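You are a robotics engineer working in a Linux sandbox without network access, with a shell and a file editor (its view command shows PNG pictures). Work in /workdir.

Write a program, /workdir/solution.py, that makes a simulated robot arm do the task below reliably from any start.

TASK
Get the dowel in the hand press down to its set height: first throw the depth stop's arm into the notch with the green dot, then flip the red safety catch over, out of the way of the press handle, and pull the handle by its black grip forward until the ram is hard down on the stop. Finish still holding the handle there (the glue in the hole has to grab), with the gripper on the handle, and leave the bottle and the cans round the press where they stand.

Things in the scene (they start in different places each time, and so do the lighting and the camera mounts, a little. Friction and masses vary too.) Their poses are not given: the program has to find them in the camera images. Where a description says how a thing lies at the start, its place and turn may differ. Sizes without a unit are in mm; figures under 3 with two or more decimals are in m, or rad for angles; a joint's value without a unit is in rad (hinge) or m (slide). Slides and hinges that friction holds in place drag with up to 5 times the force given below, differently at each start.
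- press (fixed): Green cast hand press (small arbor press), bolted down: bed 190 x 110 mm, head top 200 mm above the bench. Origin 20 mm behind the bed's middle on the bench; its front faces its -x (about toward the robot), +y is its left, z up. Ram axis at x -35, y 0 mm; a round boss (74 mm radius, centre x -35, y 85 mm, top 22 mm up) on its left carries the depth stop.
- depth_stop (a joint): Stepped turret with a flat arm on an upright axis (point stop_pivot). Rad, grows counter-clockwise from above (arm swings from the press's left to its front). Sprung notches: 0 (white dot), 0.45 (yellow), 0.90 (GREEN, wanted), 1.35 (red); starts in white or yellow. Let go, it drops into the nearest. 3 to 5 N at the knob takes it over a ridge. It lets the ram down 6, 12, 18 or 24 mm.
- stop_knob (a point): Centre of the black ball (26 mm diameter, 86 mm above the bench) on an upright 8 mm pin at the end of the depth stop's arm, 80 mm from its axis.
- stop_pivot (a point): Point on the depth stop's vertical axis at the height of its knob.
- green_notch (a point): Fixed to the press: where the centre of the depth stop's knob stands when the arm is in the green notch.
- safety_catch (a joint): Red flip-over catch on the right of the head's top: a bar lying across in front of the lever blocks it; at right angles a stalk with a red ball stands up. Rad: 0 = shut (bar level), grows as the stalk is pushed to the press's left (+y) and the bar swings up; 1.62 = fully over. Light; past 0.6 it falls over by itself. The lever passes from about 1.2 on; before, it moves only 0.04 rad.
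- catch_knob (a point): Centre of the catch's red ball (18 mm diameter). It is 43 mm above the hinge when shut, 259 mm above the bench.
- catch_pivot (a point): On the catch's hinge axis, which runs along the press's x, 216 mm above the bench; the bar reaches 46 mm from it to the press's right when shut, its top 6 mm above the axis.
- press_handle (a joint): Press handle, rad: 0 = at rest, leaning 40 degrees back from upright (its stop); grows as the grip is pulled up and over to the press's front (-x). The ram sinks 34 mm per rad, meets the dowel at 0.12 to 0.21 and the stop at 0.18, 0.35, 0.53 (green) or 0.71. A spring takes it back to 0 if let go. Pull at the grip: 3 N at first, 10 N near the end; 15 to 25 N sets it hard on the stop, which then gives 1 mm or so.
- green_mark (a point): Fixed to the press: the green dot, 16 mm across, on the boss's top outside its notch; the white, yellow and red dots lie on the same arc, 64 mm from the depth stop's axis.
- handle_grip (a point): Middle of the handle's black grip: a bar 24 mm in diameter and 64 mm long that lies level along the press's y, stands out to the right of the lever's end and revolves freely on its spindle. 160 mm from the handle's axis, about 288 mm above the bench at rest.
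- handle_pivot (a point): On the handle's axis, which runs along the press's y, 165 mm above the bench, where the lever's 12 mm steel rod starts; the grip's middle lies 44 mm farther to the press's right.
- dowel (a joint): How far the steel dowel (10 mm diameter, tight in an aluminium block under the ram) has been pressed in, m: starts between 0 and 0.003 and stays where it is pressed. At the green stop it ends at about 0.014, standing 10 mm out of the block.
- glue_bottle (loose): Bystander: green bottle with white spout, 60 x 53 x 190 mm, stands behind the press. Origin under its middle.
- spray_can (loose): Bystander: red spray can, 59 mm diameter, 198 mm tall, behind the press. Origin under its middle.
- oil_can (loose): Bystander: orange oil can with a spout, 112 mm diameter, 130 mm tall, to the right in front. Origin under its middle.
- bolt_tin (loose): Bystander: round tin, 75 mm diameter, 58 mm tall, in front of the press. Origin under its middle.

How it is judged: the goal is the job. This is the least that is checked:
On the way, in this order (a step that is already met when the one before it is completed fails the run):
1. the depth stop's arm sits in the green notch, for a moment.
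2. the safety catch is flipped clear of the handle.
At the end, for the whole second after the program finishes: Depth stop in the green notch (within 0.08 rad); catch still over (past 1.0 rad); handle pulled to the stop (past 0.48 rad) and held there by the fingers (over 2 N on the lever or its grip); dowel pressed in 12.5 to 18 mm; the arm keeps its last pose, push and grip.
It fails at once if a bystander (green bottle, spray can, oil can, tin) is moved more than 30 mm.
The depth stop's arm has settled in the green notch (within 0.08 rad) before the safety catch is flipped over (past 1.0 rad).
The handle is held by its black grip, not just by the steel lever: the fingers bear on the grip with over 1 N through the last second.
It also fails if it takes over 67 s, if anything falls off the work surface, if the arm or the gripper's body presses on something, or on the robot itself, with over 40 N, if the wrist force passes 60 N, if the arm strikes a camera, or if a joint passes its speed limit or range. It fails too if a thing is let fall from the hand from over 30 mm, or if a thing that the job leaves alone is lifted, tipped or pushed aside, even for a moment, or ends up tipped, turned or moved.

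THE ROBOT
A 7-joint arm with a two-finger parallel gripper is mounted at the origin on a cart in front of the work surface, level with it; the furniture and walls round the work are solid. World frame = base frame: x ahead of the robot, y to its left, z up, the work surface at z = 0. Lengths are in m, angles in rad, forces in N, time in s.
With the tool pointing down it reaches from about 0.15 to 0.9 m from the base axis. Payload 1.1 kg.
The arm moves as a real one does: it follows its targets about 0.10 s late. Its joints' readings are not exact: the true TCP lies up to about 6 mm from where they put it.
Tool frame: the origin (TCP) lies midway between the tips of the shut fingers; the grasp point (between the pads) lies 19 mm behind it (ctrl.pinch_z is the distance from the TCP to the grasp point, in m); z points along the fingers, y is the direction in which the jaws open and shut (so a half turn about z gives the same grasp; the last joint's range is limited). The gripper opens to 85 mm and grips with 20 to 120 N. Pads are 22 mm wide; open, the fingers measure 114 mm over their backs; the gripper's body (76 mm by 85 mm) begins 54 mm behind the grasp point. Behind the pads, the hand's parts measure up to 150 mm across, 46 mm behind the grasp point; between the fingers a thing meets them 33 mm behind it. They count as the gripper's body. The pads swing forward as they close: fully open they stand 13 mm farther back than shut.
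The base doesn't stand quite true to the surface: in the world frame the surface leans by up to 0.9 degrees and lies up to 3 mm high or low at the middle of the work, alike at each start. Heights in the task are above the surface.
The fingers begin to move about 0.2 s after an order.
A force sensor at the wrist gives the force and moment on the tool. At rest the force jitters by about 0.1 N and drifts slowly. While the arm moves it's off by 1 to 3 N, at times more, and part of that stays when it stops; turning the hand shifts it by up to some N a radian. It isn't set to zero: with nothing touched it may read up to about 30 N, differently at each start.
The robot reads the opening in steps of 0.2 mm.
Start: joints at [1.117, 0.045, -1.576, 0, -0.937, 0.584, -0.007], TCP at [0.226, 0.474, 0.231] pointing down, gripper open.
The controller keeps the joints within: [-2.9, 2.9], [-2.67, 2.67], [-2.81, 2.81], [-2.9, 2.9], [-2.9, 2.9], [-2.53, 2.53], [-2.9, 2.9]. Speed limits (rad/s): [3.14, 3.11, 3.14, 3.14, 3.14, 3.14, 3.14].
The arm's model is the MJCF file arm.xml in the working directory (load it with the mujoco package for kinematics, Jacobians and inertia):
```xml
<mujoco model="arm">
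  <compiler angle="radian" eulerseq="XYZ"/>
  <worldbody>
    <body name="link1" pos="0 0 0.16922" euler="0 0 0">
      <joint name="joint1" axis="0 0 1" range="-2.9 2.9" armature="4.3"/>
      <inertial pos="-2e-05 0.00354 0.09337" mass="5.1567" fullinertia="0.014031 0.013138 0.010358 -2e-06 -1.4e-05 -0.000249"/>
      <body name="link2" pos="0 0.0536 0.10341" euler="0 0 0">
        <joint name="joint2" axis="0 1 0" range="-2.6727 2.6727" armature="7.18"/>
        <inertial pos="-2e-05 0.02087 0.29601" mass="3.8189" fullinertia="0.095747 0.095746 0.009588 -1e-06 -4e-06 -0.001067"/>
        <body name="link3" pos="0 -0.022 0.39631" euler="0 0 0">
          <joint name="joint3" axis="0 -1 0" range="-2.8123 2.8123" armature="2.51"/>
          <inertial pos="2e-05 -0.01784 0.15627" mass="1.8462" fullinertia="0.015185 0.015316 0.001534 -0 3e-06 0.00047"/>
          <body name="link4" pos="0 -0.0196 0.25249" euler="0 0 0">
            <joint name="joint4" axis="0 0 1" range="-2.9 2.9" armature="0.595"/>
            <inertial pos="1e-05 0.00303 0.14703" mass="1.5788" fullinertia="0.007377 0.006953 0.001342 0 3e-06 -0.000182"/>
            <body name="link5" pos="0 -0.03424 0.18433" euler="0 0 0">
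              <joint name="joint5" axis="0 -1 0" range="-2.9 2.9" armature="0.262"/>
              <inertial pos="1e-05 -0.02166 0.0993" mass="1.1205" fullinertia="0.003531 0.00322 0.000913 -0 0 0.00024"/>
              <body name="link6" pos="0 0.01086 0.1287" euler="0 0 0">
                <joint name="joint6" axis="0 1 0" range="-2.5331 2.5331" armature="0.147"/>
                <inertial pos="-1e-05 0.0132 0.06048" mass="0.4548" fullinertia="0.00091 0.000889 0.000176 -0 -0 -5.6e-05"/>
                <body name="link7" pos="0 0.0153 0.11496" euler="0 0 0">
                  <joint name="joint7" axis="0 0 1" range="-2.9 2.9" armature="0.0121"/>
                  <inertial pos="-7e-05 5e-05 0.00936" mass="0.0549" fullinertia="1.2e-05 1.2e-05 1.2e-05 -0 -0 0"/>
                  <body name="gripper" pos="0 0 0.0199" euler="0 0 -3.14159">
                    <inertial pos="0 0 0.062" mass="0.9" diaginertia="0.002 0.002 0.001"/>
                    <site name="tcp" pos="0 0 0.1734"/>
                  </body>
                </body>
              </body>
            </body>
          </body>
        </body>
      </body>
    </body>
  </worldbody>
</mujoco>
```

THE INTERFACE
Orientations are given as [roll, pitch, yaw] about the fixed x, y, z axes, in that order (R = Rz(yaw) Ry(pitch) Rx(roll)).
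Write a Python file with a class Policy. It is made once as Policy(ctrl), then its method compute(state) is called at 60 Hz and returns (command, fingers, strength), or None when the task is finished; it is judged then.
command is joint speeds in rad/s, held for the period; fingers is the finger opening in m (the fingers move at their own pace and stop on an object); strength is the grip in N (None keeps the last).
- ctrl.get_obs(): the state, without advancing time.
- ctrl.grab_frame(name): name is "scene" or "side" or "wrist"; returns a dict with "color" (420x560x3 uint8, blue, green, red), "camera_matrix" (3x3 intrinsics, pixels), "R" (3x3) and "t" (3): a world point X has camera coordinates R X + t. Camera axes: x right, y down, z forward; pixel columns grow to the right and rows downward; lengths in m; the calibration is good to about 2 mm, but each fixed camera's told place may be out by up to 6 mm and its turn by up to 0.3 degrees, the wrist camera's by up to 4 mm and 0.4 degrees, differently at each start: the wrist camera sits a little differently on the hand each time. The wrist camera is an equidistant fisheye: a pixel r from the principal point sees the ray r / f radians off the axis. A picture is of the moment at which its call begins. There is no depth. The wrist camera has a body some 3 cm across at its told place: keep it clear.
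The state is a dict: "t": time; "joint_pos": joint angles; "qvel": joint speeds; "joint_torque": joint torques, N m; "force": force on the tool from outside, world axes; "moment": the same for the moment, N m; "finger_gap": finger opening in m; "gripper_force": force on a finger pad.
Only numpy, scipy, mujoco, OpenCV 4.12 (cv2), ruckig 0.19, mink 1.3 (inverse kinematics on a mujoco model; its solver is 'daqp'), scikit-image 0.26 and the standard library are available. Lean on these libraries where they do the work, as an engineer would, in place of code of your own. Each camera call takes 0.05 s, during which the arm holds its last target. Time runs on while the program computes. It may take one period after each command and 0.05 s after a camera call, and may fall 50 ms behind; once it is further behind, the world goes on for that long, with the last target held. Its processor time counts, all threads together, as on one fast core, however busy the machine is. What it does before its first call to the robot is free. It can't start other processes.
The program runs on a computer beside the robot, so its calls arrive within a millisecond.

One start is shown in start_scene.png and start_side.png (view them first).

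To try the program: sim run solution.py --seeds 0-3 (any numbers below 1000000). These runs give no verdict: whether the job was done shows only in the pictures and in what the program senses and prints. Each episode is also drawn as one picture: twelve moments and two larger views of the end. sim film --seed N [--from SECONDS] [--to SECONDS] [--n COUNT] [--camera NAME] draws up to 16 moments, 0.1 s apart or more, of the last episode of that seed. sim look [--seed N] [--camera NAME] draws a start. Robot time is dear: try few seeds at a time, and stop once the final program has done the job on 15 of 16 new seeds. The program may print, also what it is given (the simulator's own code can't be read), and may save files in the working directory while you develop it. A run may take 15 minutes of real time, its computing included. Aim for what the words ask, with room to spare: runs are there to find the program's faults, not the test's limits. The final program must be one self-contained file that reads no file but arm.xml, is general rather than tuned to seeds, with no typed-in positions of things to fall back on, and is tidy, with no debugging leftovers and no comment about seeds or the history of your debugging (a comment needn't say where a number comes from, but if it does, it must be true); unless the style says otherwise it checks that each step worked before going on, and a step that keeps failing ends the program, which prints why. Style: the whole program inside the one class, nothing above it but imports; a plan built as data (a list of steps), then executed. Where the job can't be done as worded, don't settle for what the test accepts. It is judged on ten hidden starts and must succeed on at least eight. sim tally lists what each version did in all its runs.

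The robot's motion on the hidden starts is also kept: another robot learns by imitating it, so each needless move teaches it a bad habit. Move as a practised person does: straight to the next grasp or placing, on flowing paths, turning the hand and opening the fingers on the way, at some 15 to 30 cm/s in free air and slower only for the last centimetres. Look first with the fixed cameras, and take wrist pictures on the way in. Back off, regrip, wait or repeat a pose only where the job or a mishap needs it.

View /workdir/start_scene.png

View /workdir/start_side.png

```bash
cd /workdir; ls -la; sim --help; sim run --help; sim look --help; sim film --help; nproc; python -V
```

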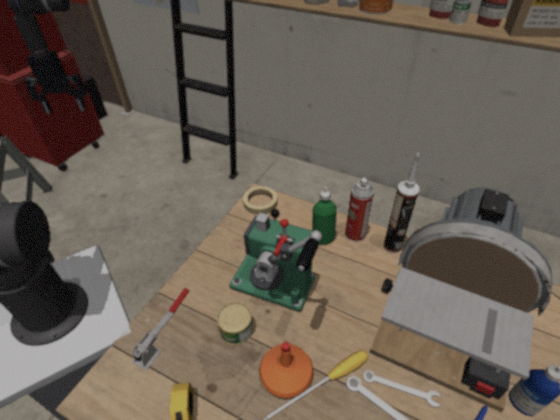

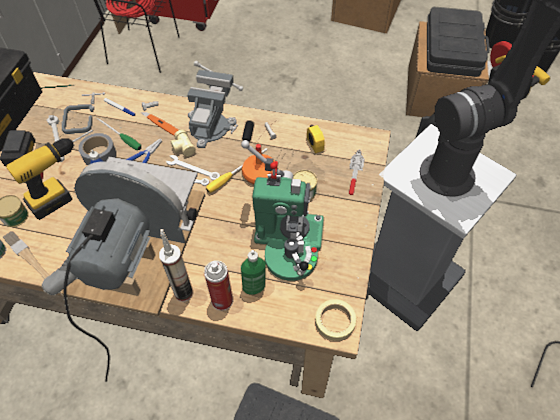

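```text
total 756
drwxr-xr-x  3 agent agent   4096 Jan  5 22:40 .
drwxr-xr-x 23 root  root    4096 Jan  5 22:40 ..
-rw-r--r--  1 agent agent   2405 Jan  1  1970 arm.xml
drwxr-xr-x  2 agent agent   4096 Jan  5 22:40 pics
-rw-r--r--  1 agent agent 382839 Jan  1  1970 start_scene.png
-rw-r--r--  1 agent agent 371894 Jan  1  1970 start_side.png
usage: sim [-h] {run,look,film,tally} ...

positional arguments:
  {run,look,film,tally}

options:
  -h, --help            show this help message and exit
usage: sim run [-h] [--seeds SEEDS] [--film] program

positional arguments:
  program

options:
  -h, --help     show this help message and exit
  --seeds SEEDS
  --film
usage: sim look [-h] [--seed SEED] [--camera CAMERA]

options:
  -h, --help       show this help message and exit
  --seed SEED
  --camera CAMERA
usage: sim film [-h] [--seed SEED] [--from START] [--to STOP] [--n N]
                [--camera CAMERA]

options:
  -h, --help       show this help message and exit
  --seed SEED
  --from START
  --to STOP
  --n N
  --camera CAMERA
4
Python 3.13.15
```

```bash
cd /workdir; ls pics; sim tally; sim look --seed 1; sim look --seed 1 --camera wrist; sim look --seed 2 --camera side; ls -la pics
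python -c "
import cv2
a=cv2.imread('start_scene.png')[170:340,200:370];b=cv2.imread('start_side.png')[115:285,200:370]
cv2.imwrite('pics/z.png',cv2.resize(cv2.hconcat([a,b]),None,fx=5,fy=5,interpolation=cv2.INTER_CUBIC))"
```

View /workdir/pics/z.png

```text
no runs yet
picture: /workdir/pics/look_1.png
picture: /workdir/pics/look_2.png
picture: /workdir/pics/look_3.png
total 1136
drwxr-xr-x 2 agent agent   4096 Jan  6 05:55 .
drwxr-xr-x 3 agent agent   4096 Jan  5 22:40 ..
-rw-r--r-- 1 agent agent 374534 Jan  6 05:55 look_1.png
-rw-r--r-- 1 agent agent 401385 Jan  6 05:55 look_2.png
-rw-r--r-- 1 agent agent 375352 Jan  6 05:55 look_3.png
```

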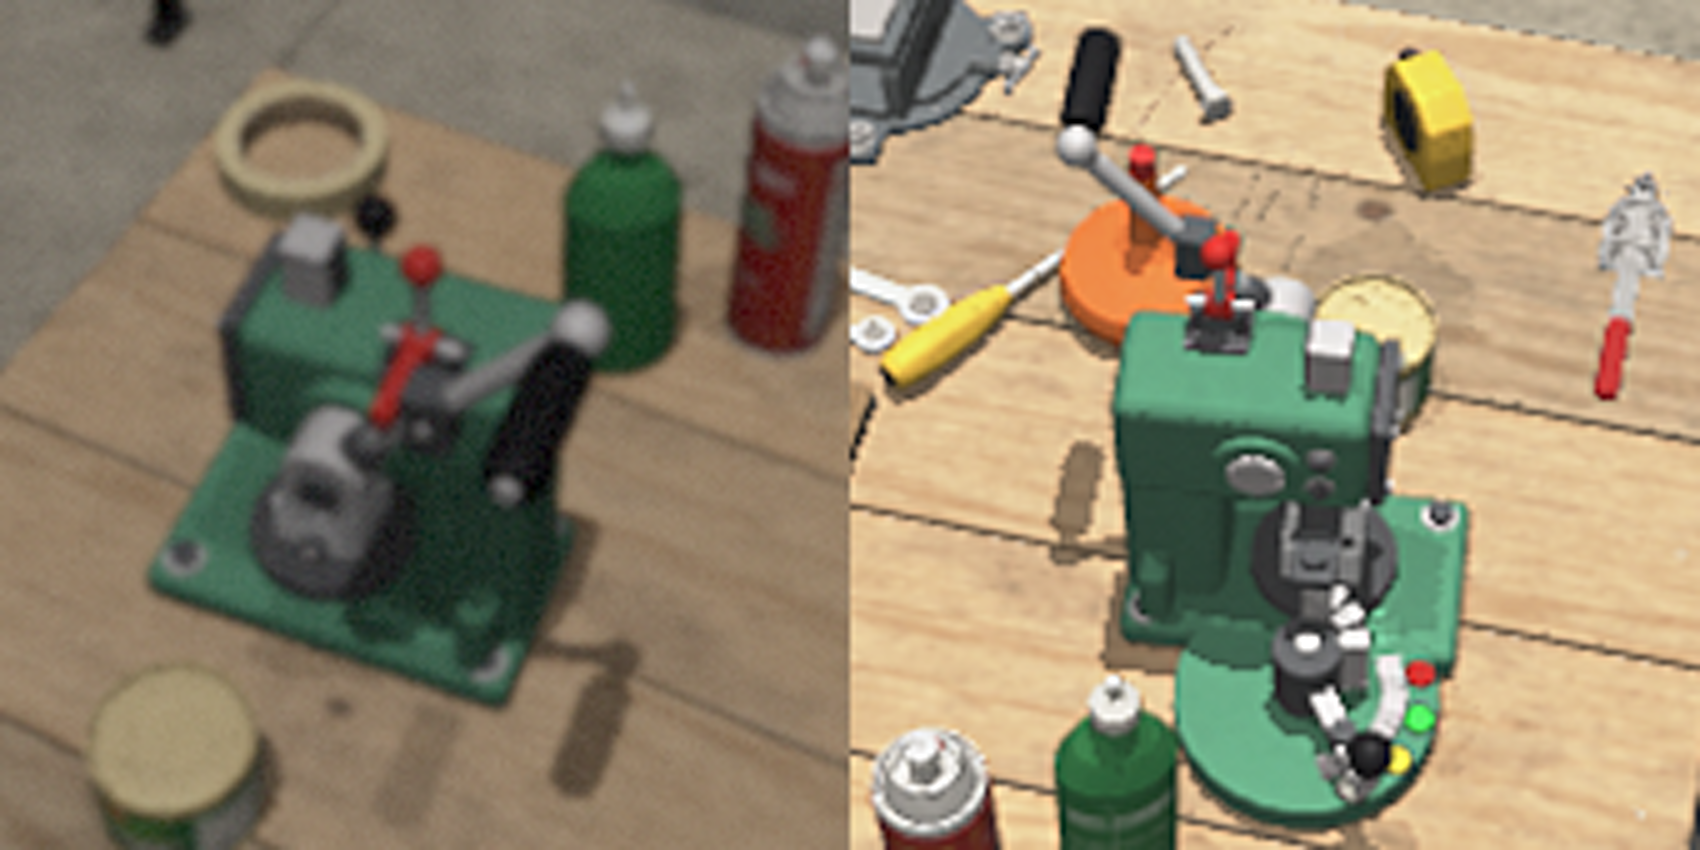

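```bash
cd /workdir; mkdir -p data; cat > probe.py <<'E'
import pickle, os, numpy as np
class Policy:
    def __init__(s, ctrl):
        d={n:ctrl.grab_frame(n) for n in ("scene","side","wrist")}
        d['obs']=ctrl.get_obs()
        k=len([f for f in os.listdir('/workdir/data') if f.startswith('s')])
        pickle.dump(d,open(f'/workdir/data/s{k:02d}.pkl','wb'))
        print(k,ctrl.pinch_z,[a for a in dir(ctrl) if a[0]!='_'])
    def compute(s,st): return None
E
time sim run probe.py --seeds 0-11; ls data pics
```

View /workdir/pics/look_2.png

```text
seed 0: ran (1.45 s)
  peaks (forces smoothed over 0.04 s; joint_speed as a share of its limit): {'wrist_N': 0.06, 'joint_speed': 0.0}
  printed:
    2 0.0187 ['Unreachable', 'get_obs', 'grab_frame', 'pinch_z']
seed 1: ran (1.45 s)
  peaks (forces smoothed over 0.04 s; joint_speed as a share of its limit): {'wrist_N': 0.06, 'joint_speed': 0.0}
  printed:
    0 0.0187 ['Unreachable', 'get_obs', 'grab_frame', 'pinch_z']
seed 2: ran (1.45 s)
  peaks (forces smoothed over 0.04 s; joint_speed as a share of its limit): {'wrist_N': 0.06, 'joint_speed': 0.0}
  printed:
    3 0.0187 ['Unreachable', 'get_obs', 'grab_frame', 'pinch_z']
seed 3: ran (1.45 s)
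  peaks (forces smoothed over 0.04 s; joint_speed as a share of its limit): {'wrist_N': 0.06, 'joint_speed': 0.0}
  printed:
    1 0.0187 ['Unreachable', 'get_obs', 'grab_frame', 'pinch_z']
seed 4: ran (1.45 s)
  peaks (forces smoothed over 0.04 s; joint_speed as a share of its limit): {'wrist_N': 0.06, 'joint_speed': 0.0}
  printed:
    4 0.0187 ['Unreachable', 'get_obs', 'grab_frame', 'pinch_z']
seed 5: ran (1.45 s)
  peaks (forces smoothed over 0.04 s; joint_speed as a share of its limit): {'wrist_N': 0.06, 'joint_speed': 0.0}
  printed:
    5 0.0187 ['Unreachable', 'get_obs', 'grab_frame', 'pinch_z']
seed 6: ran (1.45 s)
  peaks (forces smoothed over 0.04 s; joint_speed as a share of its limit): {'wrist_N': 0.06, 'joint_speed': 0.0}
  printed:
    6 0.0187 ['Unreachable', 'get_obs', 'grab_frame', 'pinch_z']
seed 7: ran (1.45 s)
  peaks (forces smoothed over 0.04 s; joint_speed as a share of its limit): {'wrist_N': 0.06, 'joint_speed': 0.0}
  printed:
    7 0.0187 ['Unreachable', 'get_obs', 'grab_frame', 'pinch_z']
seed 8: ran (1.45 s)
  peaks (forces smoothed over 0.04 s; joint_speed as a share of its limit): {'wrist_N': 0.06, 'joint_speed': 0.0}
  printed:
    8 0.0187 ['Unreachable', 'get_obs', 'grab_frame', 'pinch_z']
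seed 9: ran (1.45 s)
  peaks (forces smoothed over 0.04 s; joint_speed as a share of its limit): {'wrist_N': 0.06, 'joint_speed': 0.0}
  printed:
    10 0.0187 ['Unreachable', 'get_obs', 'grab_frame', 'pinch_z']
seed 10: ran (1.45 s)
  peaks (forces smoothed over 0.04 s; joint_speed as a share of its limit): {'wrist_N': 0.06, 'joint_speed': 0.0}
  printed:
    9 0.0187 ['Unreachable', 'get_obs', 'grab_frame', 'pinch_z']
seed 11: ran (1.45 s)
  peaks (forces smoothed over 0.04 s; joint_speed as a share of its limit): {'wrist_N': 0.06, 'joint_speed': 0.0}
  printed:
    11 0.0187 ['Unreachable', 'get_obs', 'grab_frame', 'pinch_z']
12 run
data:
s00.pkl
s01.pkl
s02.pkl
s03.pkl
s04.pkl
s05.pkl
s06.pkl
s07.pkl
s08.pkl
s09.pkl
s10.pkl
s11.pkl

pics:
look_1.png
look_2.png
look_3.png
z.png

real	0m17.795s
user	0m0.024s
sys	0m0.004s
```

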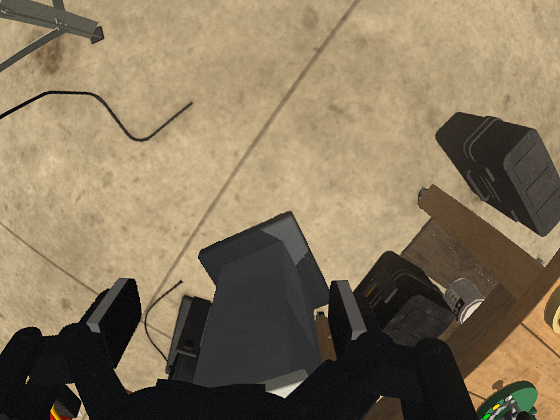

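```bash
cd /workdir; cd data; mv s02.pkl a0; mv s00.pkl a1; mv s03.pkl a2; mv s01.pkl a3; mv s10.pkl a9; mv s09.pkl a10; for i in 0 1 2 3 9; do mv a$i s0$i.pkl; done; mv a10 s10.pkl; cd ..
cat > v.py <<'E'
import pickle,cv2,numpy as np,mujoco
np.set_printoptions(precision=4,suppress=True,linewidth=160)
D=[pickle.load(open(f'data/s{k:02d}.pkl','rb')) for k in range(12)]
m=mujoco.MjModel.from_xml_path('arm.xml');d=mujoco.MjData(m)
for x in D[:4]:
    for n in('scene','side','wrist'):
        f=x[n];print(n,list(f),np.array(f['camera_matrix']).ravel()[[0,2,4,5]],-np.array(f['R']).T@f['t'],np.array(f['R'])[2])
    d.qpos[:]=x['obs']['joint_pos'];mujoco.mj_forward(m,d);R=d.site_xmat[0].reshape(3,3);p=d.site_xpos[0]
    print('cam in tool',R.T@(-np.array(f['R']).T@f['t']-p),'\n',R.T@np.array(f['R']).T)
print(R,p,x['obs'])
for n,(y,x0) in(('scene',(140,170)),('side',(90,170))):
    T=[cv2.resize(x[n]['color'][y:y+230,x0:x0+230],None,fx=2,fy=2,interpolation=cv2.INTER_CUBIC) for x in D]
    cv2.imwrite(f'pics/{n}.png',cv2.vconcat([cv2.hconcat(T[i:i+4]) for i in(0,4,8)]))
E
python v.py
```

View /workdir/pics/scene.png

View /workdir/pics/side.png

```text
scene ['color', 'camera_matrix', 'R', 't'] [392.8352 282.2774 392.8352 216.2925] [ 0.1971 -0.7482  0.78  ] [ 0.3721  0.6073 -0.702 ]
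side ['color', 'camera_matrix', 'R', 't'] [521.1872 286.1017 521.1872 211.7984] [1.0438 0.3202 1.2593] [-0.3954 -0.4149 -0.8195]
wrist ['color', 'camera_matrix', 'R', 't'] [352.147  269.8817 352.147  208.6883] [0.2747 0.5426 0.3731] [-0.1407 -0.2942 -0.9453]
cam in tool [ 0.0832  0.0139 -0.1426] 
 [[-0.0012 -0.9458 -0.3247]
 [ 1.     -0.0013 -0.0001]
 [-0.0004 -0.3247  0.9458]]
scene ['color', 'camera_matrix', 'R', 't'] [392.8352 282.2774 392.8352 216.2925] [ 0.2132 -0.7298  0.783 ] [ 0.39    0.6026 -0.6963]
side ['color', 'camera_matrix', 'R', 't'] [521.1872 286.1017 521.1872 211.7984] [1.0611 0.325  1.2827] [-0.3961 -0.4108 -0.8212]
wrist ['color', 'camera_matrix', 'R', 't'] [352.147  269.8817 352.147  208.6883] [0.2747 0.5426 0.3731] [-0.1407 -0.2942 -0.9453]
cam in tool [ 0.0832  0.0139 -0.1426] 
 [[-0.0012 -0.9458 -0.3247]
 [ 1.     -0.0013 -0.0001]
 [-0.0003 -0.3247  0.9458]]
scene ['color', 'camera_matrix', 'R', 't'] [392.8352 282.2774 392.8352 216.2925] [ 0.1923 -0.7485  0.7886] [ 0.381   0.5971 -0.7059]
side ['color', 'camera_matrix', 'R', 't'] [521.1872 286.1017 521.1872 211.7984] [1.0663 0.32   1.2778] [-0.3926 -0.3948 -0.8307]
wrist ['color', 'camera_matrix', 'R', 't'] [352.147  269.8817 352.147  208.6883] [0.2747 0.5426 0.3731] [-0.1407 -0.2942 -0.9453]
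cam in tool [ 0.0832  0.0139 -0.1426] 
 [[-0.0012 -0.9458 -0.3247]
 [ 1.     -0.0013 -0.0001]
 [-0.0003 -0.3247  0.9458]]
scene ['color', 'camera_matrix', 'R', 't'] [392.8352 282.2774 392.8352 216.2925] [ 0.2018 -0.7369  0.793 ] [ 0.3717  0.6137 -0.6966]
side ['color', 'camera_matrix', 'R', 't'] [521.1872 286.1017 521.1872 211.7984] [1.0433 0.3175 1.2742] [-0.3822 -0.3941 -0.8358]
wrist ['color', 'camera_matrix', 'R', 't'] [352.147  269.8817 352.147  208.6883] [0.2747 0.5426 0.3731] [-0.1407 -0.2942 -0.9453]
cam in tool [ 0.0832  0.0139 -0.1426] 
 [[-0.0012 -0.9458 -0.3247]
 [ 1.     -0.0013 -0.0001]
 [-0.0003 -0.3247  0.9458]]
[[ 0.4312  0.9023 -0.0007]
 [ 0.9023 -0.4312 -0.0013]
 [-0.0015 -0.0001 -1.    ]] [0.2262 0.4733 0.2306] {'t': 0.15, 'joint_pos': array([ 1.1175,  0.0452, -1.5765,  0.0001, -0.9369,  0.5844, -0.0075]), 'qvel': array([-0.0008, -0.0001,  0.0005,  0.0006,  0.0012,  0.0011,  0.0004]), 'joint_torque': array([  0.1596, -23.3988,  27.5318,  -0.6577,   1.4381,  -0.0037,  -0.0417]), 'force': array([ 8.2665, -0.1042,  0.61  ]), 'moment': array([-0.0004, -0.106 , -0.0577]), 'gripper_force': 0.0, 'finger_gap': 0.08549999999999999}
```

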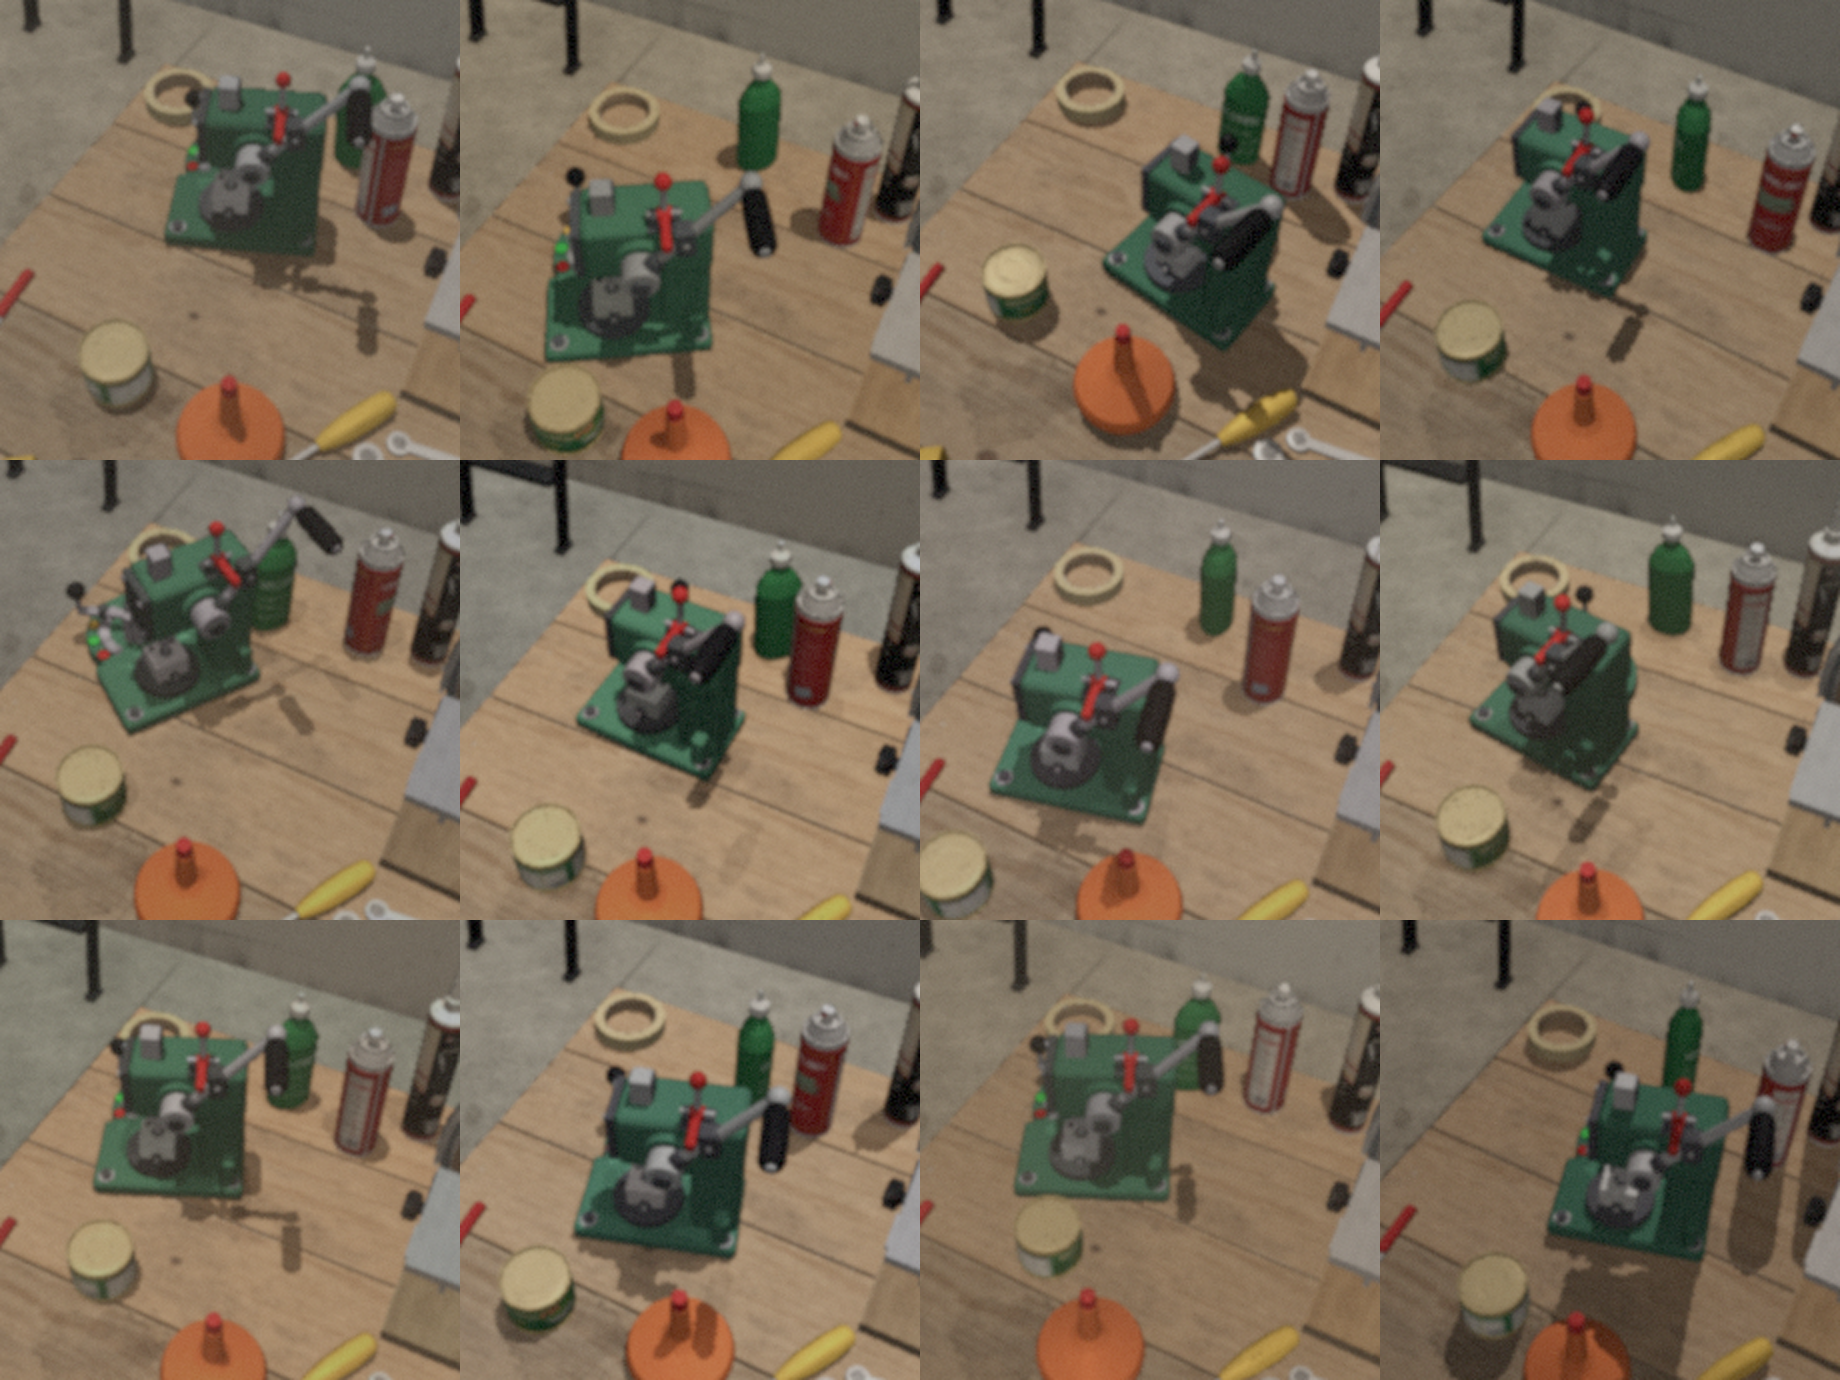

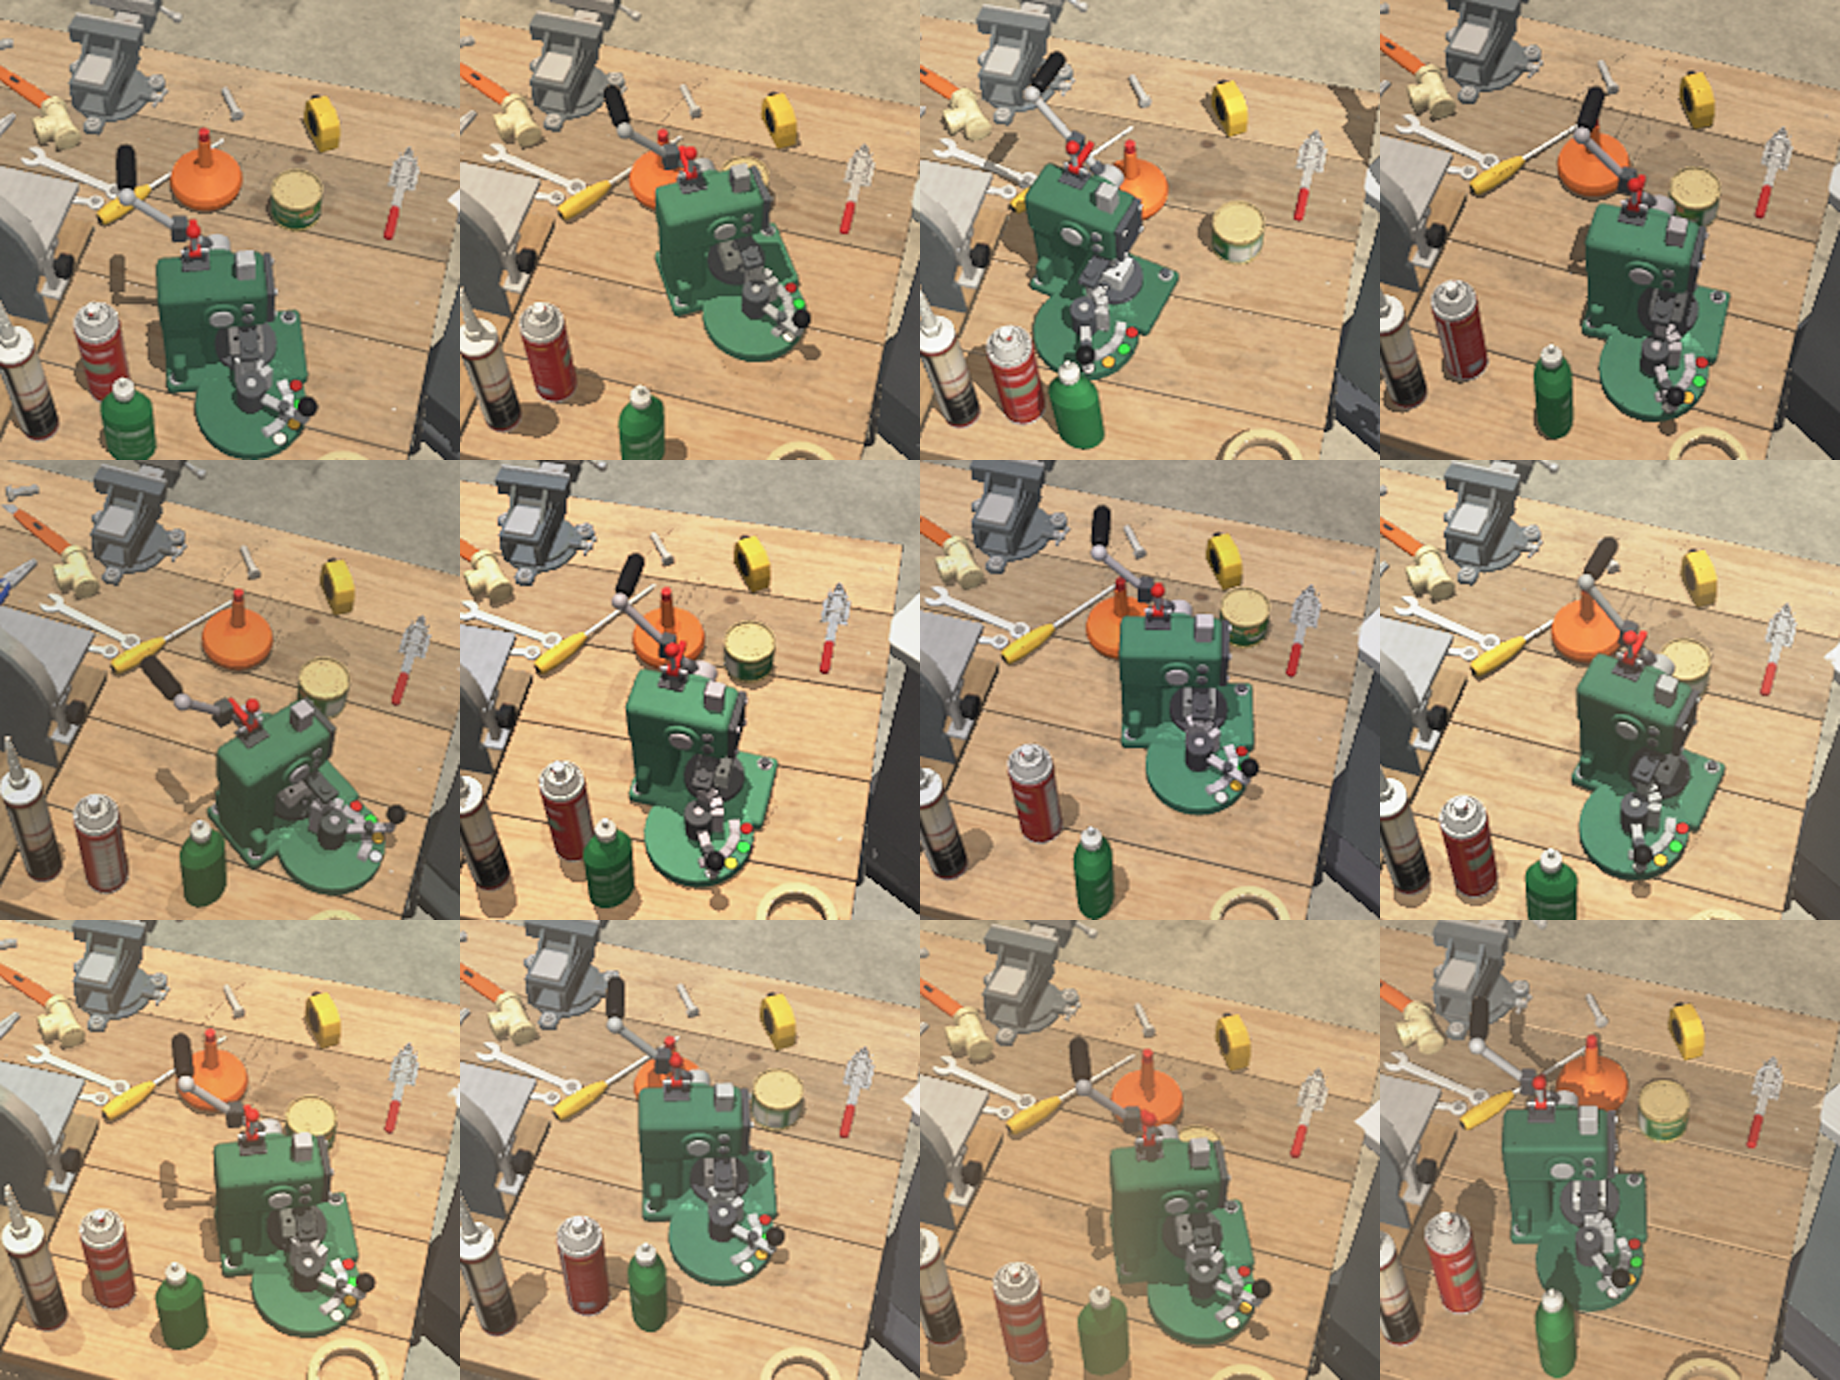

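```bash
cd /workdir; cat > fit.py <<'E'
import pickle,cv2,numpy as np
from scipy.optimize import least_squares
np.set_printoptions(precision=4,suppress=True,linewidth=160)
D=[pickle.load(open(f'data/s{k:02d}.pkl','rb')) for k in range(12)]
L={('scene','ball'):[(283,79),(663,181),(1222,164),(1586,115),(216,528),(680,594),(1097,651),(1563,603),(203,1029),(698,1080),(1131,1026),(1684,1087)],
('side','red'):[(296,385),(791,288),(1132,331),(1699,363),(356,806),(747,828),(1241,751),(1682,828),(352,1264),(765,1220),(1244,1271),(1635,1244)],
('side','knob'):[(307,406),(801,319),(1085,354),(1675,397),(396,814),(714,861),(1250,767),(1641,854),(366,1282),(775,1236),(1262,1288),(1620,1278)],
('side','grip'):[(126,166),(616,104),(1048,70),(1592,107),(162,677),(630,574),(1101,526),(1601,557),(182,1055),(615,997),(1079,1058),(1479,1018)],
('scene','grip'):[(359,115),(759,222),(1243,238),(1620,170),(318,528),(712,655),(1157,712),(1578,665),(276,1065),(773,1137),(1211,1063),(1760,1143)],
('side','steel'):[(128,196),(624,130),(1031,93),(1582,134),(183,702),(620,600),(1099,552),(1587,581),(186,1084),(615,1024),(1083,1087),(1478,1046)],
('side','ram'):[(245,258),(743,172),(1108,190),(1678,224),(301,708),(715,689),(1205,622),(1668,687),(305,1141),(728,1091),(1200,1146),(1588,1113)]}
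Y=[1,0,0,0,1,0,1,0,1,1,1,0]
off={'scene':(170,140),'side':(170,90)}
def px(c,p): return (np.array(p)%460+.5)/2-.5+off[c]
def pr(f,X):
    c=f['camera_matrix']@(f['R']@X+f['t']);return c[:2]/c[2]
def W(P,p):
    c,s=np.cos(P[2]),np.sin(P[2]);return np.array([P[0]+c*p[0]-s*p[1],P[1]+s*p[0]+c*p[1],p[2]])
def res(x):
    g=x[36:];r=[]
    T=cv2.Rodrigues(np.array([g[9],g[10],0]))[0];o=np.array([.55,-.15,0])
    for k in range(12):
        a=.45*Y[k]
        M=dict(ball=(g[0],g[1],.259),red=(-.035-.064*np.sin(1.35),.085+.064*np.cos(1.35),.023),knob=(-.035-.08*np.sin(a),.085+.08*np.cos(a),.086),grip=(g[2],g[3],.2876),steel=(g[2],g[4],.2876),ram=(-.035,0,g[5]))
        for (c,n),v in L.items(): r+=list(pr(D[k][c],T@(W(x[3*k:3*k+3],M[n])-o)+o+[0,0,g[8]])-px(c,v[k]))
    return np.array(r)
s=least_squares(res,np.r_[[.55,-.15,0]*12,0,0,.1,-.1,0,.22,0,0,0,0,0])
print(s.x[:36].reshape(12,3),s.x[36:],s.fun.std());print(s.fun.reshape(12,-1).round(1))
B=[((366,68),(123,388)),((762,70),(641,396)),((1253,66),(1070,372)),((1697,88),(1551,354)),None,((781,555),(604,828)),((1220,533),(1091,836)),((1672,532),(1551,860))]
for k,b in enumerate(B):
    if b:
        X=least_squares(lambda X:np.r_[pr(D[k]['scene'],X)-px('scene',b[0]),pr(D[k]['side'],X)-px('side',b[1])],[.6,0,.2]).x
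        P=s.x[3*k:3*k+3];print(k,X,W([0,0,-P[2]],X-[P[0],P[1],0]))
E
python fit.py
```

```text
[[ 0.5846 -0.2141 -0.4266]
 [ 0.4653 -0.273  -0.2236]
 [ 0.5636 -0.325  -1.0081]
 [ 0.5129 -0.1848 -0.7395]
 [ 0.542  -0.1668  0.17  ]
 [ 0.5429 -0.2095 -0.8277]
 [ 0.4509 -0.2512 -0.551 ]
 [ 0.4997 -0.2205 -0.9351]
 [ 0.5267 -0.1876 -0.3701]
 [ 0.4955 -0.2696 -0.4989]
 [ 0.519  -0.1977 -0.3376]
 [ 0.5496 -0.2954 -0.5262]] [   0.0227   -0.0213    0.0798   -0.1233   -0.0808    0.2174  -33.9524 -126.4217   -0.0107   -0.041    -0.05  ] 2.086005010736485
[[-1.6  0.2  2.7  0.4 -1.5  1.  -2.5  0.2  0.3 -1.   1.5 -1.5 -1.6 -0.7]
 [-2.1  0.4  2.7 -0.3 -4.  -0.9 -1.1  1.2 -0.  -1.6  3.1 -0.9 -3.7  0.3]
 [ 3.2 -3.6  2.6  2.6 -1.9 -4.   0.5 -3.8  2.9 -3.3  4.6 -3.5  2.2 -2. ]
 [ 1.2  2.1  4.8  3.1 -2.2 -2.1 -1.9  1.4  0.9  2.6  3.1  1.1 -0.3  1. ]
 [-0.1  1.3  2.3 -2.2 -1.7  1.8  0.5  1.   2.1 -0.3  3.6 -1.5 -2.4  1.8]
 [ 0.5  2.1  3.1  3.4 -1.6 -1.9 -1.6  0.4  1.5  1.   2.9  0.3  0.5  0.4]
 [-0.3  0.5  3.7  1.1 -1.1  1.1 -2.2  0.5  0.7  1.1  2.3 -0.3 -1.6 -0.3]
 [ 1.1  1.2  2.7  4.5 -1.4 -1.8 -0.7  0.2  2.   1.5  3.2  0.6  0.6 -1.2]
 [-1.6  3.8  2.1  0.6 -0.5  1.4 -1.4  3.1  1.5  2.6  3.1  1.  -2.7  0.6]
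 [ 0.6 -0.4  3.6  0.7 -1.1  1.1  0.1 -1.6  2.5 -1.5  4.1 -2.6 -2.  -1.2]
 [-1.6  2.   2.7  0.  -1.9  1.1 -1.9  1.8  0.4  0.1  2.5 -0.1 -2.6 -0.2]
 [ 2.5 -2.8  4.1  1.2 -2.9 -2.   1.7 -2.1  4.4 -2.4  5.2 -3.4  1.4 -0.8]]
0 [ 0.7516 -0.1806  0.1604] [0.1381 0.0997 0.1604]
1 [ 0.7209 -0.121   0.1666] [0.2155 0.2048 0.1666]
2 [ 0.7363 -0.1547  0.1574] [-0.052   0.2368  0.1574]
3 [ 0.6968 -0.1397  0.1673] [0.1056 0.1572 0.1673]
5 [ 0.7263 -0.1582  0.1687] [0.0864 0.1698 0.1687]
6 [ 0.7143 -0.1172  0.1684] [0.1542 0.2521 0.1684]
7 [ 0.7213 -0.122   0.1633] [0.0523 0.2368 0.1633]
```

```bash
cd /workdir; sed -i 's/a=.45\*Y\[k\]/a=.45*Y[k]+g[6]/; s/np.sin(1.35)/np.sin(1.35+g[7])/; s/np.cos(1.35)/np.cos(1.35+g[7])/' fit.py; python fit.py
```

```text
[[ 0.5824 -0.1925 -0.6973]
 [ 0.4636 -0.2521 -0.4919]
 [ 0.5619 -0.3055 -1.2773]
 [ 0.5124 -0.1646 -1.024 ]
 [ 0.5383 -0.1463 -0.0828]
 [ 0.542  -0.1894 -1.109 ]
 [ 0.4508 -0.2296 -0.8298]
 [ 0.4992 -0.2007 -1.217 ]
 [ 0.5257 -0.1657 -0.6509]
 [ 0.4945 -0.2479 -0.7706]
 [ 0.5177 -0.1759 -0.6156]
 [ 0.5474 -0.275  -0.7935]] [ 0.0265 -0.0247  0.1029 -0.101  -0.0555  0.2243  0.5285  0.5607  0.0039  0.0348 -0.0275] 0.9237245223000299
[[-1.4 -0.5 -0.7 -0.   0.1 -0.1 -1.1  0.3 -1.5 -0.2 -2.  -0.3 -0.1 -0.2]
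 [-0.8  1.1 -0.4  0.4  0.4 -0.1 -0.5  1.5 -1.1  0.6 -0.3  0.9 -1.6  0.4]
 [ 1.5 -1.6  0.4 -0.9 -0.4 -1.4  1.5 -1.3  1.3 -2.   1.  -1.6  0.5 -0.7]
 [ 0.4 -0.1  1.4 -0.  -0.5 -0.6 -0.5  0.7 -1.   0.8 -0.7  0.3 -0.3  0.8]
 [ 2.3 -0.9  0.6 -0.   1.5 -0.3  0.5 -1.1  2.1 -0.7  0.9 -1.1  1.6  0.2]
 [-0.6  0.7 -0.3  0.1  0.  -0.3 -0.2  0.3 -0.4 -0.2 -0.9  0.3  0.   0.5]
 [-0.6 -0.2  0.4  0.   0.   0.1 -1.   1.  -1.1  0.9 -1.2  0.8 -0.6  0.1]
 [-0.6 -0.5 -0.   0.2 -0.2 -0.2  0.6  0.3  0.2 -0.4 -0.6  0.1 -0.3 -1.4]
 [-1.2  1.9 -1.1  0.6  1.1  0.4 -0.1  2.2 -0.2  2.3 -0.3  1.4 -0.7  0.6]
 [ 0.8 -0.2  0.4 -0.   0.5  0.2  1.3 -0.5  0.7 -0.5  0.5 -0.8 -0.8 -0.3]
 [-1.   0.3 -0.5 -0.1 -0.2 -0.  -0.7  1.1 -1.2  0.1 -0.9  0.3 -0.5 -0.3]
 [ 2.7 -0.8  0.5  0.2  0.2 -0.1  2.8 -0.4  2.5  0.3  1.5 -1.2  1.9  0.3]]
0 [ 0.7516 -0.1806  0.1604] [0.122  0.1178 0.1604]
1 [ 0.7209 -0.121   0.1666] [0.1649 0.237  0.1666]
2 [ 0.7363 -0.1547  0.1574] [-0.0939  0.2105  0.1574]
3 [ 0.6968 -0.1397  0.1673] [0.0746 0.1704 0.1673]
5 [ 0.7263 -0.1582  0.1687] [0.0541 0.1789 0.1687]
6 [ 0.7143 -0.1172  0.1684] [0.095  0.2703 0.1684]
7 [ 0.7213 -0.122   0.1633] [0.0032 0.2356 0.1633]
```

```bash
cd /workdir; cat > head.txt <<'E'
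import cv2
import mink
import mujoco
import numpy as np
from scipy.interpolate import BSpline
from scipy.ndimage import gaussian_filter1d
from scipy.optimize import least_squares
from scipy.spatial.transform import Rotation, Slerp


class Policy:
    """Sets a hand press's depth stop, flips its catch and pulls its handle to the stop."""

    class Failure(Exception):
        """A step did not work."""

    DT = 1 / 60
    X, Y, Z = np.eye(3)

    # The press, in its own frame.
    STOP_PIVOT = np.array([-0.035, 0.085, 0.0])
    STOP_ZERO = 0.53  # from the press's +y to the stop's arm in the white notch
    WHITE, YELLOW, GREEN, RED = 0.0, 0.45, 0.90, 1.35
    CATCH_PIVOT = np.array([0.0265, -0.0247, 0.216])
    CATCH_STALK, CATCH_OVER = 0.043, 1.62
    HANDLE_PIVOT = np.array([0.0, -0.101, 0.165])  # on the axis, abreast of the grip's middle
    HANDLE_ARM, HANDLE_LEAN, HANDLE_STOP = 0.160, np.radians(40), 0.53
    HEAD_BOX = np.array([[-0.060, -0.032, 0.0], [0.065, 0.032, 0.225]])

E
cat > vision.txt <<'E'
    # ------------------------------------------------------------------ press model

    def world(self, points, pose=None):
        """Press coordinates to world coordinates; a pose is (x, y, z, yaw)."""
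        pose = self.pose if pose is None else pose
        c, s = np.cos(pose[3]), np.sin(pose[3])
        return np.asarray(points) @ np.array([[c, s, 0], [-s, c, 0], [0, 0, 1]]) + pose[:3]

    def on_stop(self, angle, radius=0.080, height=0.086):
        a = self.STOP_ZERO + angle
        return self.STOP_PIVOT + [-radius * np.sin(a), radius * np.cos(a), height]

    def on_catch(self, angle):
        return self.CATCH_PIVOT + self.CATCH_STALK * np.array([0, np.sin(angle), np.cos(angle)])

    def on_handle(self, angle):
        a = self.HANDLE_LEAN - angle
        return self.HANDLE_PIVOT + self.HANDLE_ARM * np.array([np.sin(a), 0, np.cos(a)])

    def landmark(self, name, angle=0.0):
        """Centre, colour and surface points (about the centre) of a part of the press."""
        a = np.linspace(0, 2 * np.pi, 24, endpoint=False)
        ring = np.c_[np.cos(a), np.sin(a), 0 * a]
        sphere = np.vstack([ring * np.sin(b) + self.Z * np.cos(b) for b in a[:13]])
        if name == "knob":
            return self.on_stop(angle), "black", 0.013 * sphere
        if name == "ball":
            return self.on_catch(angle), "red", 0.009 * sphere
        if name == "grip":
            ends = [0.012 * ring[:, [0, 2, 1]] + y * self.Y for y in (-0.032, 0.032)]
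            return self.on_handle(angle), "black", np.vstack(ends)
        notch = {"yellow": self.YELLOW, "green": self.GREEN, "red": self.RED}[name]
        return self.on_stop(notch, 0.064, 0.023), name, 0.008 * ring

    def landmarks(self, notch):
        return [self.landmark("knob", notch)] + [
            self.landmark(name) for name in ("ball", "grip", "yellow", "green", "red")]

    # ------------------------------------------------------------------ vision

    def picture(self, name):
        frame = self.ctrl.grab_frame(name)
        R, t = np.asarray(frame["R"]), np.asarray(frame["t"])
        return {"image": np.asarray(frame["color"]), "K": np.asarray(frame["camera_matrix"]),
                "R": R, "t": t, "eye": -R.T @ t, "fisheye": name == "wrist"}

    @staticmethod
    def sample(view, points):
        """The colours that a view shows at a 2-D array of world points."""
        p = points @ view["R"].T + view["t"]
        if view["fisheye"]:
            r = np.hypot(p[..., :1], p[..., 1:2]) + 1e-9
            xy = p[..., :2] * np.arctan2(r, p[..., 2:]) / r
        else:
            xy = p[..., :2] / p[..., 2:]
        pixels = (xy * np.diag(view["K"])[:2] + view["K"][:2, 2]).astype(np.float32)
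        return cv2.remap(view["image"], pixels, None, cv2.INTER_LINEAR, borderValue=(110,) * 3)

    @staticmethod
    def likeness(image, colour):
        """How well each pixel fits a named colour, from 0 to 1."""
        b, g, r = cv2.split(image.astype(np.float32))
        measure, low, high = {
            "red": lambda: ((r - g - abs(g - b)) / (r + 20), 0.15, 0.55),
            "green": lambda: (g - np.maximum(r, b), 55, 110),
            "yellow": lambda: ((np.minimum(r, g) - b) / (r + 20), 0.25, 0.5),
            "black": lambda: (np.maximum(g, r) + 2 * abs(g - r), 115, 55),
            "white": lambda: (b - abs(r - b), 50, 100),
            "paint": lambda: ((g - r) / (g + 20), 0.05, 0.2),
            "bottle": lambda: ((g - np.maximum(r, b)) / (g + 20), 0.15, 0.4),
        }[colour]()
        return np.clip((measure - low) / (high - low), 0, 1)

    def spot(self, view, landmark, search=0.016):
        """Matches a landmark's outline near its expected place.

        Returns the match (up to 1) and the point on the line of sight nearest that place.
        """
        centre, colour, surface = landmark
        step, place = 0.001, self.world(centre)
        sight = self.unit(place - view["eye"])
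        across = self.unit(np.cross(view["R"][1], sight))
        axes = np.array([across, np.cross(sight, across)])
        outline = (self.world(centre + surface) - place) @ axes.T / step
        half = int(abs(outline).max()) + 5
        template = np.zeros((2 * half + 1,) * 2, np.float32)
        hull = cv2.convexHull(np.round(16 * (outline + half)).astype(np.int32))
        cv2.fillConvexPoly(template, hull, 1.0, shift=4)
        slack = round(search / step)
        ticks = step * np.arange(-half - slack, half + slack + 1)
        patch = self.sample(view, place + np.dstack(np.meshgrid(ticks, ticks)) @ axes)
        rim = cv2.dilate(template, cv2.getStructuringElement(cv2.MORPH_ELLIPSE, (9, 9))) - template
        kernel = template / template.sum() - rim / rim.sum()
        scores = cv2.matchTemplate(self.likeness(patch, colour), kernel, cv2.TM_CCORR)
        _, match, _, peak = cv2.minMaxLoc(cv2.GaussianBlur(scores, (0, 0), 1))
        return match, place + step * (np.array(peak) - slack) @ axes

    def fit_pose(self, views, notch):
        """Fits the press's pose to the landmarks in the views; returns how many agree with it."""
        sightings = []
        for landmark in self.landmarks(notch):
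            for view in views:
                match, seen = self.spot(view, landmark)
                if match > self.GOOD_MATCH:
                    sightings.append((landmark[0], seen, self.unit(seen - view["eye"])))
        if len(sightings) < 3:
            return 0
        centres, seen, sights = map(np.array, zip(*sightings))

        def misses(pose):
            return np.cross(self.world(centres, pose) - seen, sights)

        def residuals(pose):
            return np.r_[misses(pose).ravel() / 0.002, (pose - self.pose) / [0.02, 0.02, 0.004, 0.1]]

        self.pose = least_squares(residuals, self.pose, loss="soft_l1", max_nfev=12).x
        return int(np.sum(np.linalg.norm(misses(self.pose), axis=1) < 0.010))

    def rough_pose(self, views):
        """Takes each red blob for the catch's ball, at every turn, and keeps the best fit."""
        paint = [[x, y, 0.2] for x in (-0.01, 0.02, 0.05) for y in (0.0, 0.02)]
        paint += [self.on_stop(a, 0.06, 0.022) for a in (-0.6, -1.2, -1.8)]
        paint += [[-0.1, y, 0.02] for y in (-0.02, 0.02)]
        cues = [("paint", 3, np.array(paint)),
                ("black", 2, self.on_handle(0) + np.outer([-0.02, 0, 0.02], self.Y)),
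                ("red", 2, self.on_catch(0)[None]),
                ("red", 1, self.landmark("red")[0][None]),
                ("green", 1, self.landmark("green")[0][None])]
        ball, yaws = self.on_catch(0), np.radians(np.arange(-180, 180, 2))
        cues = [(colour, weight, np.array([self.world(points - ball, [0, 0, 0, y]) for y in yaws]))
                for colour, weight, points in cues]
        best, pose = 0, None
        for view in views:
            red = (self.likeness(view["image"], "red") > 0.6).astype(np.uint8)
            _, _, stats, centroids = cv2.connectedComponentsWithStats(red)
            area = stats[:, cv2.CC_STAT_AREA]
            for pixel in centroids[(area > 15) & (area < 250)]:
                ray = view["R"].T @ np.linalg.solve(view["K"], [*pixel, 1])
                place = view["eye"] + ray * (ball[2] - view["eye"][2]) / ray[2]
                if np.hypot(*place[:2]) > self.REACH:
                    continue
                scores = sum(weight * self.likeness(self.sample(v, place + points), colour).mean(1)
                             for colour, weight, points in cues for v in views)
                if scores.max() > best:
                    best, yaw = scores.max(), yaws[scores.argmax()]
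                    pose = np.r_[self.world(-ball, [*place, yaw]), yaw]
        return pose

    def find_upright(self, views, colour, radius, cap_height):
        """Place (x, y) of a white-capped bottle or can near the depth stop, or None."""
        ticks = np.arange(-0.27, 0.27, 0.005)
        local = self.STOP_PIVOT + np.dstack(np.meshgrid(ticks, ticks, 0)).reshape(-1, 3)
        clear = (np.linalg.norm(local - self.STOP_PIVOT, axis=1) > 0.095) & (local[:, 1] > 0.06)
        feet = self.world(local[clear])[:, None]
        scores = 0
        for view in views:
            across = self.unit(np.cross(self.pose[:3] - view["eye"], self.Z))
            body = [s * radius * across + z * self.Z for s in (-0.7, 0, 0.7) for z in (0.03, 0.07, 0.11)]
            cap = [s * across + cap_height * self.Z for s in (-0.005, 0.005)]
            scores += 2 * self.likeness(self.sample(view, feet + body), colour).mean(1)
            scores += self.likeness(self.sample(view, feet + cap), "white").mean(1)
        self.dbg = scores.max()
        return feet[scores > scores.max() - 0.15, 0, :2].mean(0) if scores.max() > 3 else None

    @staticmethod
    def unit(vector):
        return vector / np.linalg.norm(vector)

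E
(cat head.txt; echo "    GOOD_MATCH=0.4; REACH=0.9"; cat vision.txt) > vis.py
cat > tv.py <<'E'
import pickle,time,numpy as np,cv2
from vis import Policy
np.set_printoptions(precision=3,suppress=True,linewidth=160)
for k in range(12):
    D=pickle.load(open(f'data/s{k:02d}.pkl','rb'))
    class C: grab_frame=staticmethod(lambda n:D[n])
    p=Policy();p.ctrl=C;t=time.process_time()
    V=[p.picture(n) for n in('scene','side')]
    p.pose=p.rough_pose(V);r=p.pose.copy()
    m=[[p.spot(v,p.landmark('knob',a))[0] for v in V] for a in(0,.45)]
    a=.45*np.argmax(np.sum(m,1));n=p.fit_pose(V,a)
    print(k,r,p.pose,a,n,np.ravel(m),p.find_upright(V,'bottle',.027,.16),round(p.dbg,1),p.find_upright(V,'red',.03,.18),round(p.dbg,1),round(time.process_time()-t,2))
    print('    ',np.array([[p.spot(v,l)[0] for l in p.landmarks(a)] for v in V]).ravel())
E
python tv.py
```

```text
0 [ 0.578 -0.203  0.    -0.698] [ 0.577 -0.199 -0.002 -0.711] 0.45 9 [0.181 0.162 0.439 0.718] [ 0.755 -0.177] 3.6 [ 0.74 -0.26] 3.6 0.06
     [0.44  0.441 0.638 0.001 0.088 0.419 0.717 0.705 0.677 0.41  0.238 0.767]
1 [ 0.459 -0.261  0.    -0.524] [ 0.459 -0.258 -0.002 -0.502] 0.0 9 [0.578 0.737 0.188 0.143] [ 0.727 -0.12 ] 4.8 None 2.3 0.06
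     [0.584 0.608 0.692 0.065 0.279 0.564 0.739 0.53  0.643 0.    0.738 0.719]
2 [ 0.566 -0.308 -0.    -1.292] [ 0.559 -0.311 -0.008 -1.262] 0.0 8 [0.613 0.742 0.39  0.02 ] [ 0.742 -0.143] 4.3 [ 0.781 -0.215] 4.0 0.05
     [0.599 0.632 0.34  0.    0.    0.249 0.744 0.705 0.583 0.623 0.771 0.773]
3 [ 0.504 -0.171  0.    -1.012] [ 0.506 -0.171 -0.003 -1.018] 0.0 8 [0.218 0.653 0.439 0.032] [ 0.7   -0.137] 3.9 [ 0.741 -0.267] 4.5 0.05
     [0.22  0.659 0.426 0.    0.    0.    0.65  0.594 0.667 0.465 0.749 0.76 ]
4 [ 0.529 -0.151  0.    -0.105] [ 0.532 -0.153 -0.002 -0.098] 0.45 10 [0.147 0.055 0.639 0.553] None 2.3 None 2.4 0.06
     [0.638 0.515 0.713 0.124 0.264 0.574 0.551 0.633 0.413 0.401 0.49  0.743]
5 [ 0.537 -0.195  0.    -1.082] [ 0.537 -0.196 -0.001 -1.105] 0.0 8 [0.112 0.703 0.364 0.047] [ 0.729 -0.159] 4.5 [ 0.725 -0.235] 4.5 0.05
     [0.111 0.704 0.415 0.    0.    0.    0.701 0.525 0.648 0.784 0.789 0.752]
6 [ 0.445 -0.241  0.    -0.873] [ 0.444 -0.237 -0.005 -0.843] 0.45 7 [0.    0.16  0.102 0.708] [ 0.721 -0.111] 3.7 [ 0.702 -0.243] 4.1 0.05
     [0.123 0.543 0.552 0.    0.    0.    0.713 0.778 0.645 0.56  0.037 0.741]
7 [ 0.492 -0.211  0.    -1.222] [ 0.495 -0.207 -0.002 -1.202] 0.0 8 [0.457 0.619 0.063 0.052] [ 0.726 -0.121] 4.1 [ 0.767 -0.225] 3.9 0.05
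     [0.467 0.574 0.391 0.    0.    0.541 0.626 0.492 0.144 0.757 0.786 0.766]
8 [ 0.525 -0.169  0.    -0.663] [ 0.522 -0.175  0.005 -0.691] 0.45 7 [0.116 0.033 0.407 0.192] None 2.5 None 2.8 0.06
     [0.414 0.497 0.59  0.    0.091 0.504 0.184 0.615 0.059 0.29  0.487 0.724]
9 [ 0.487 -0.258  0.    -0.838] [ 0.489 -0.255 -0.006 -0.771] 0.45 6 [0.    0.062 0.491 0.359] [ 0.675 -0.152] 3.3 [ 0.727 -0.215] 3.9 0.05
     [0.499 0.551 0.692 0.    0.    0.    0.364 0.658 0.341 0.503 0.137 0.704]
10 [ 0.514 -0.184  0.    -0.628] [ 0.512 -0.182 -0.001 -0.621] 0.45 6 [0.168 0.042 0.387 0.349] None 2.2 None 2.6 0.05
     [0.387 0.462 0.648 0.003 0.09  0.401 0.351 0.46  0.076 0.441 0.423 0.668]
11 [ 0.549 -0.282  0.    -0.803] [ 0.538 -0.282 -0.006 -0.786] 0.0 7 [0.482 0.4   0.502 0.18 ] [ 0.711 -0.12 ] 3.5 [ 0.743 -0.273] 3.3 0.05
     [0.512 0.603 0.717 0.    0.073 0.489 0.403 0.699 0.308 0.217 0.632 0.65 ]
```

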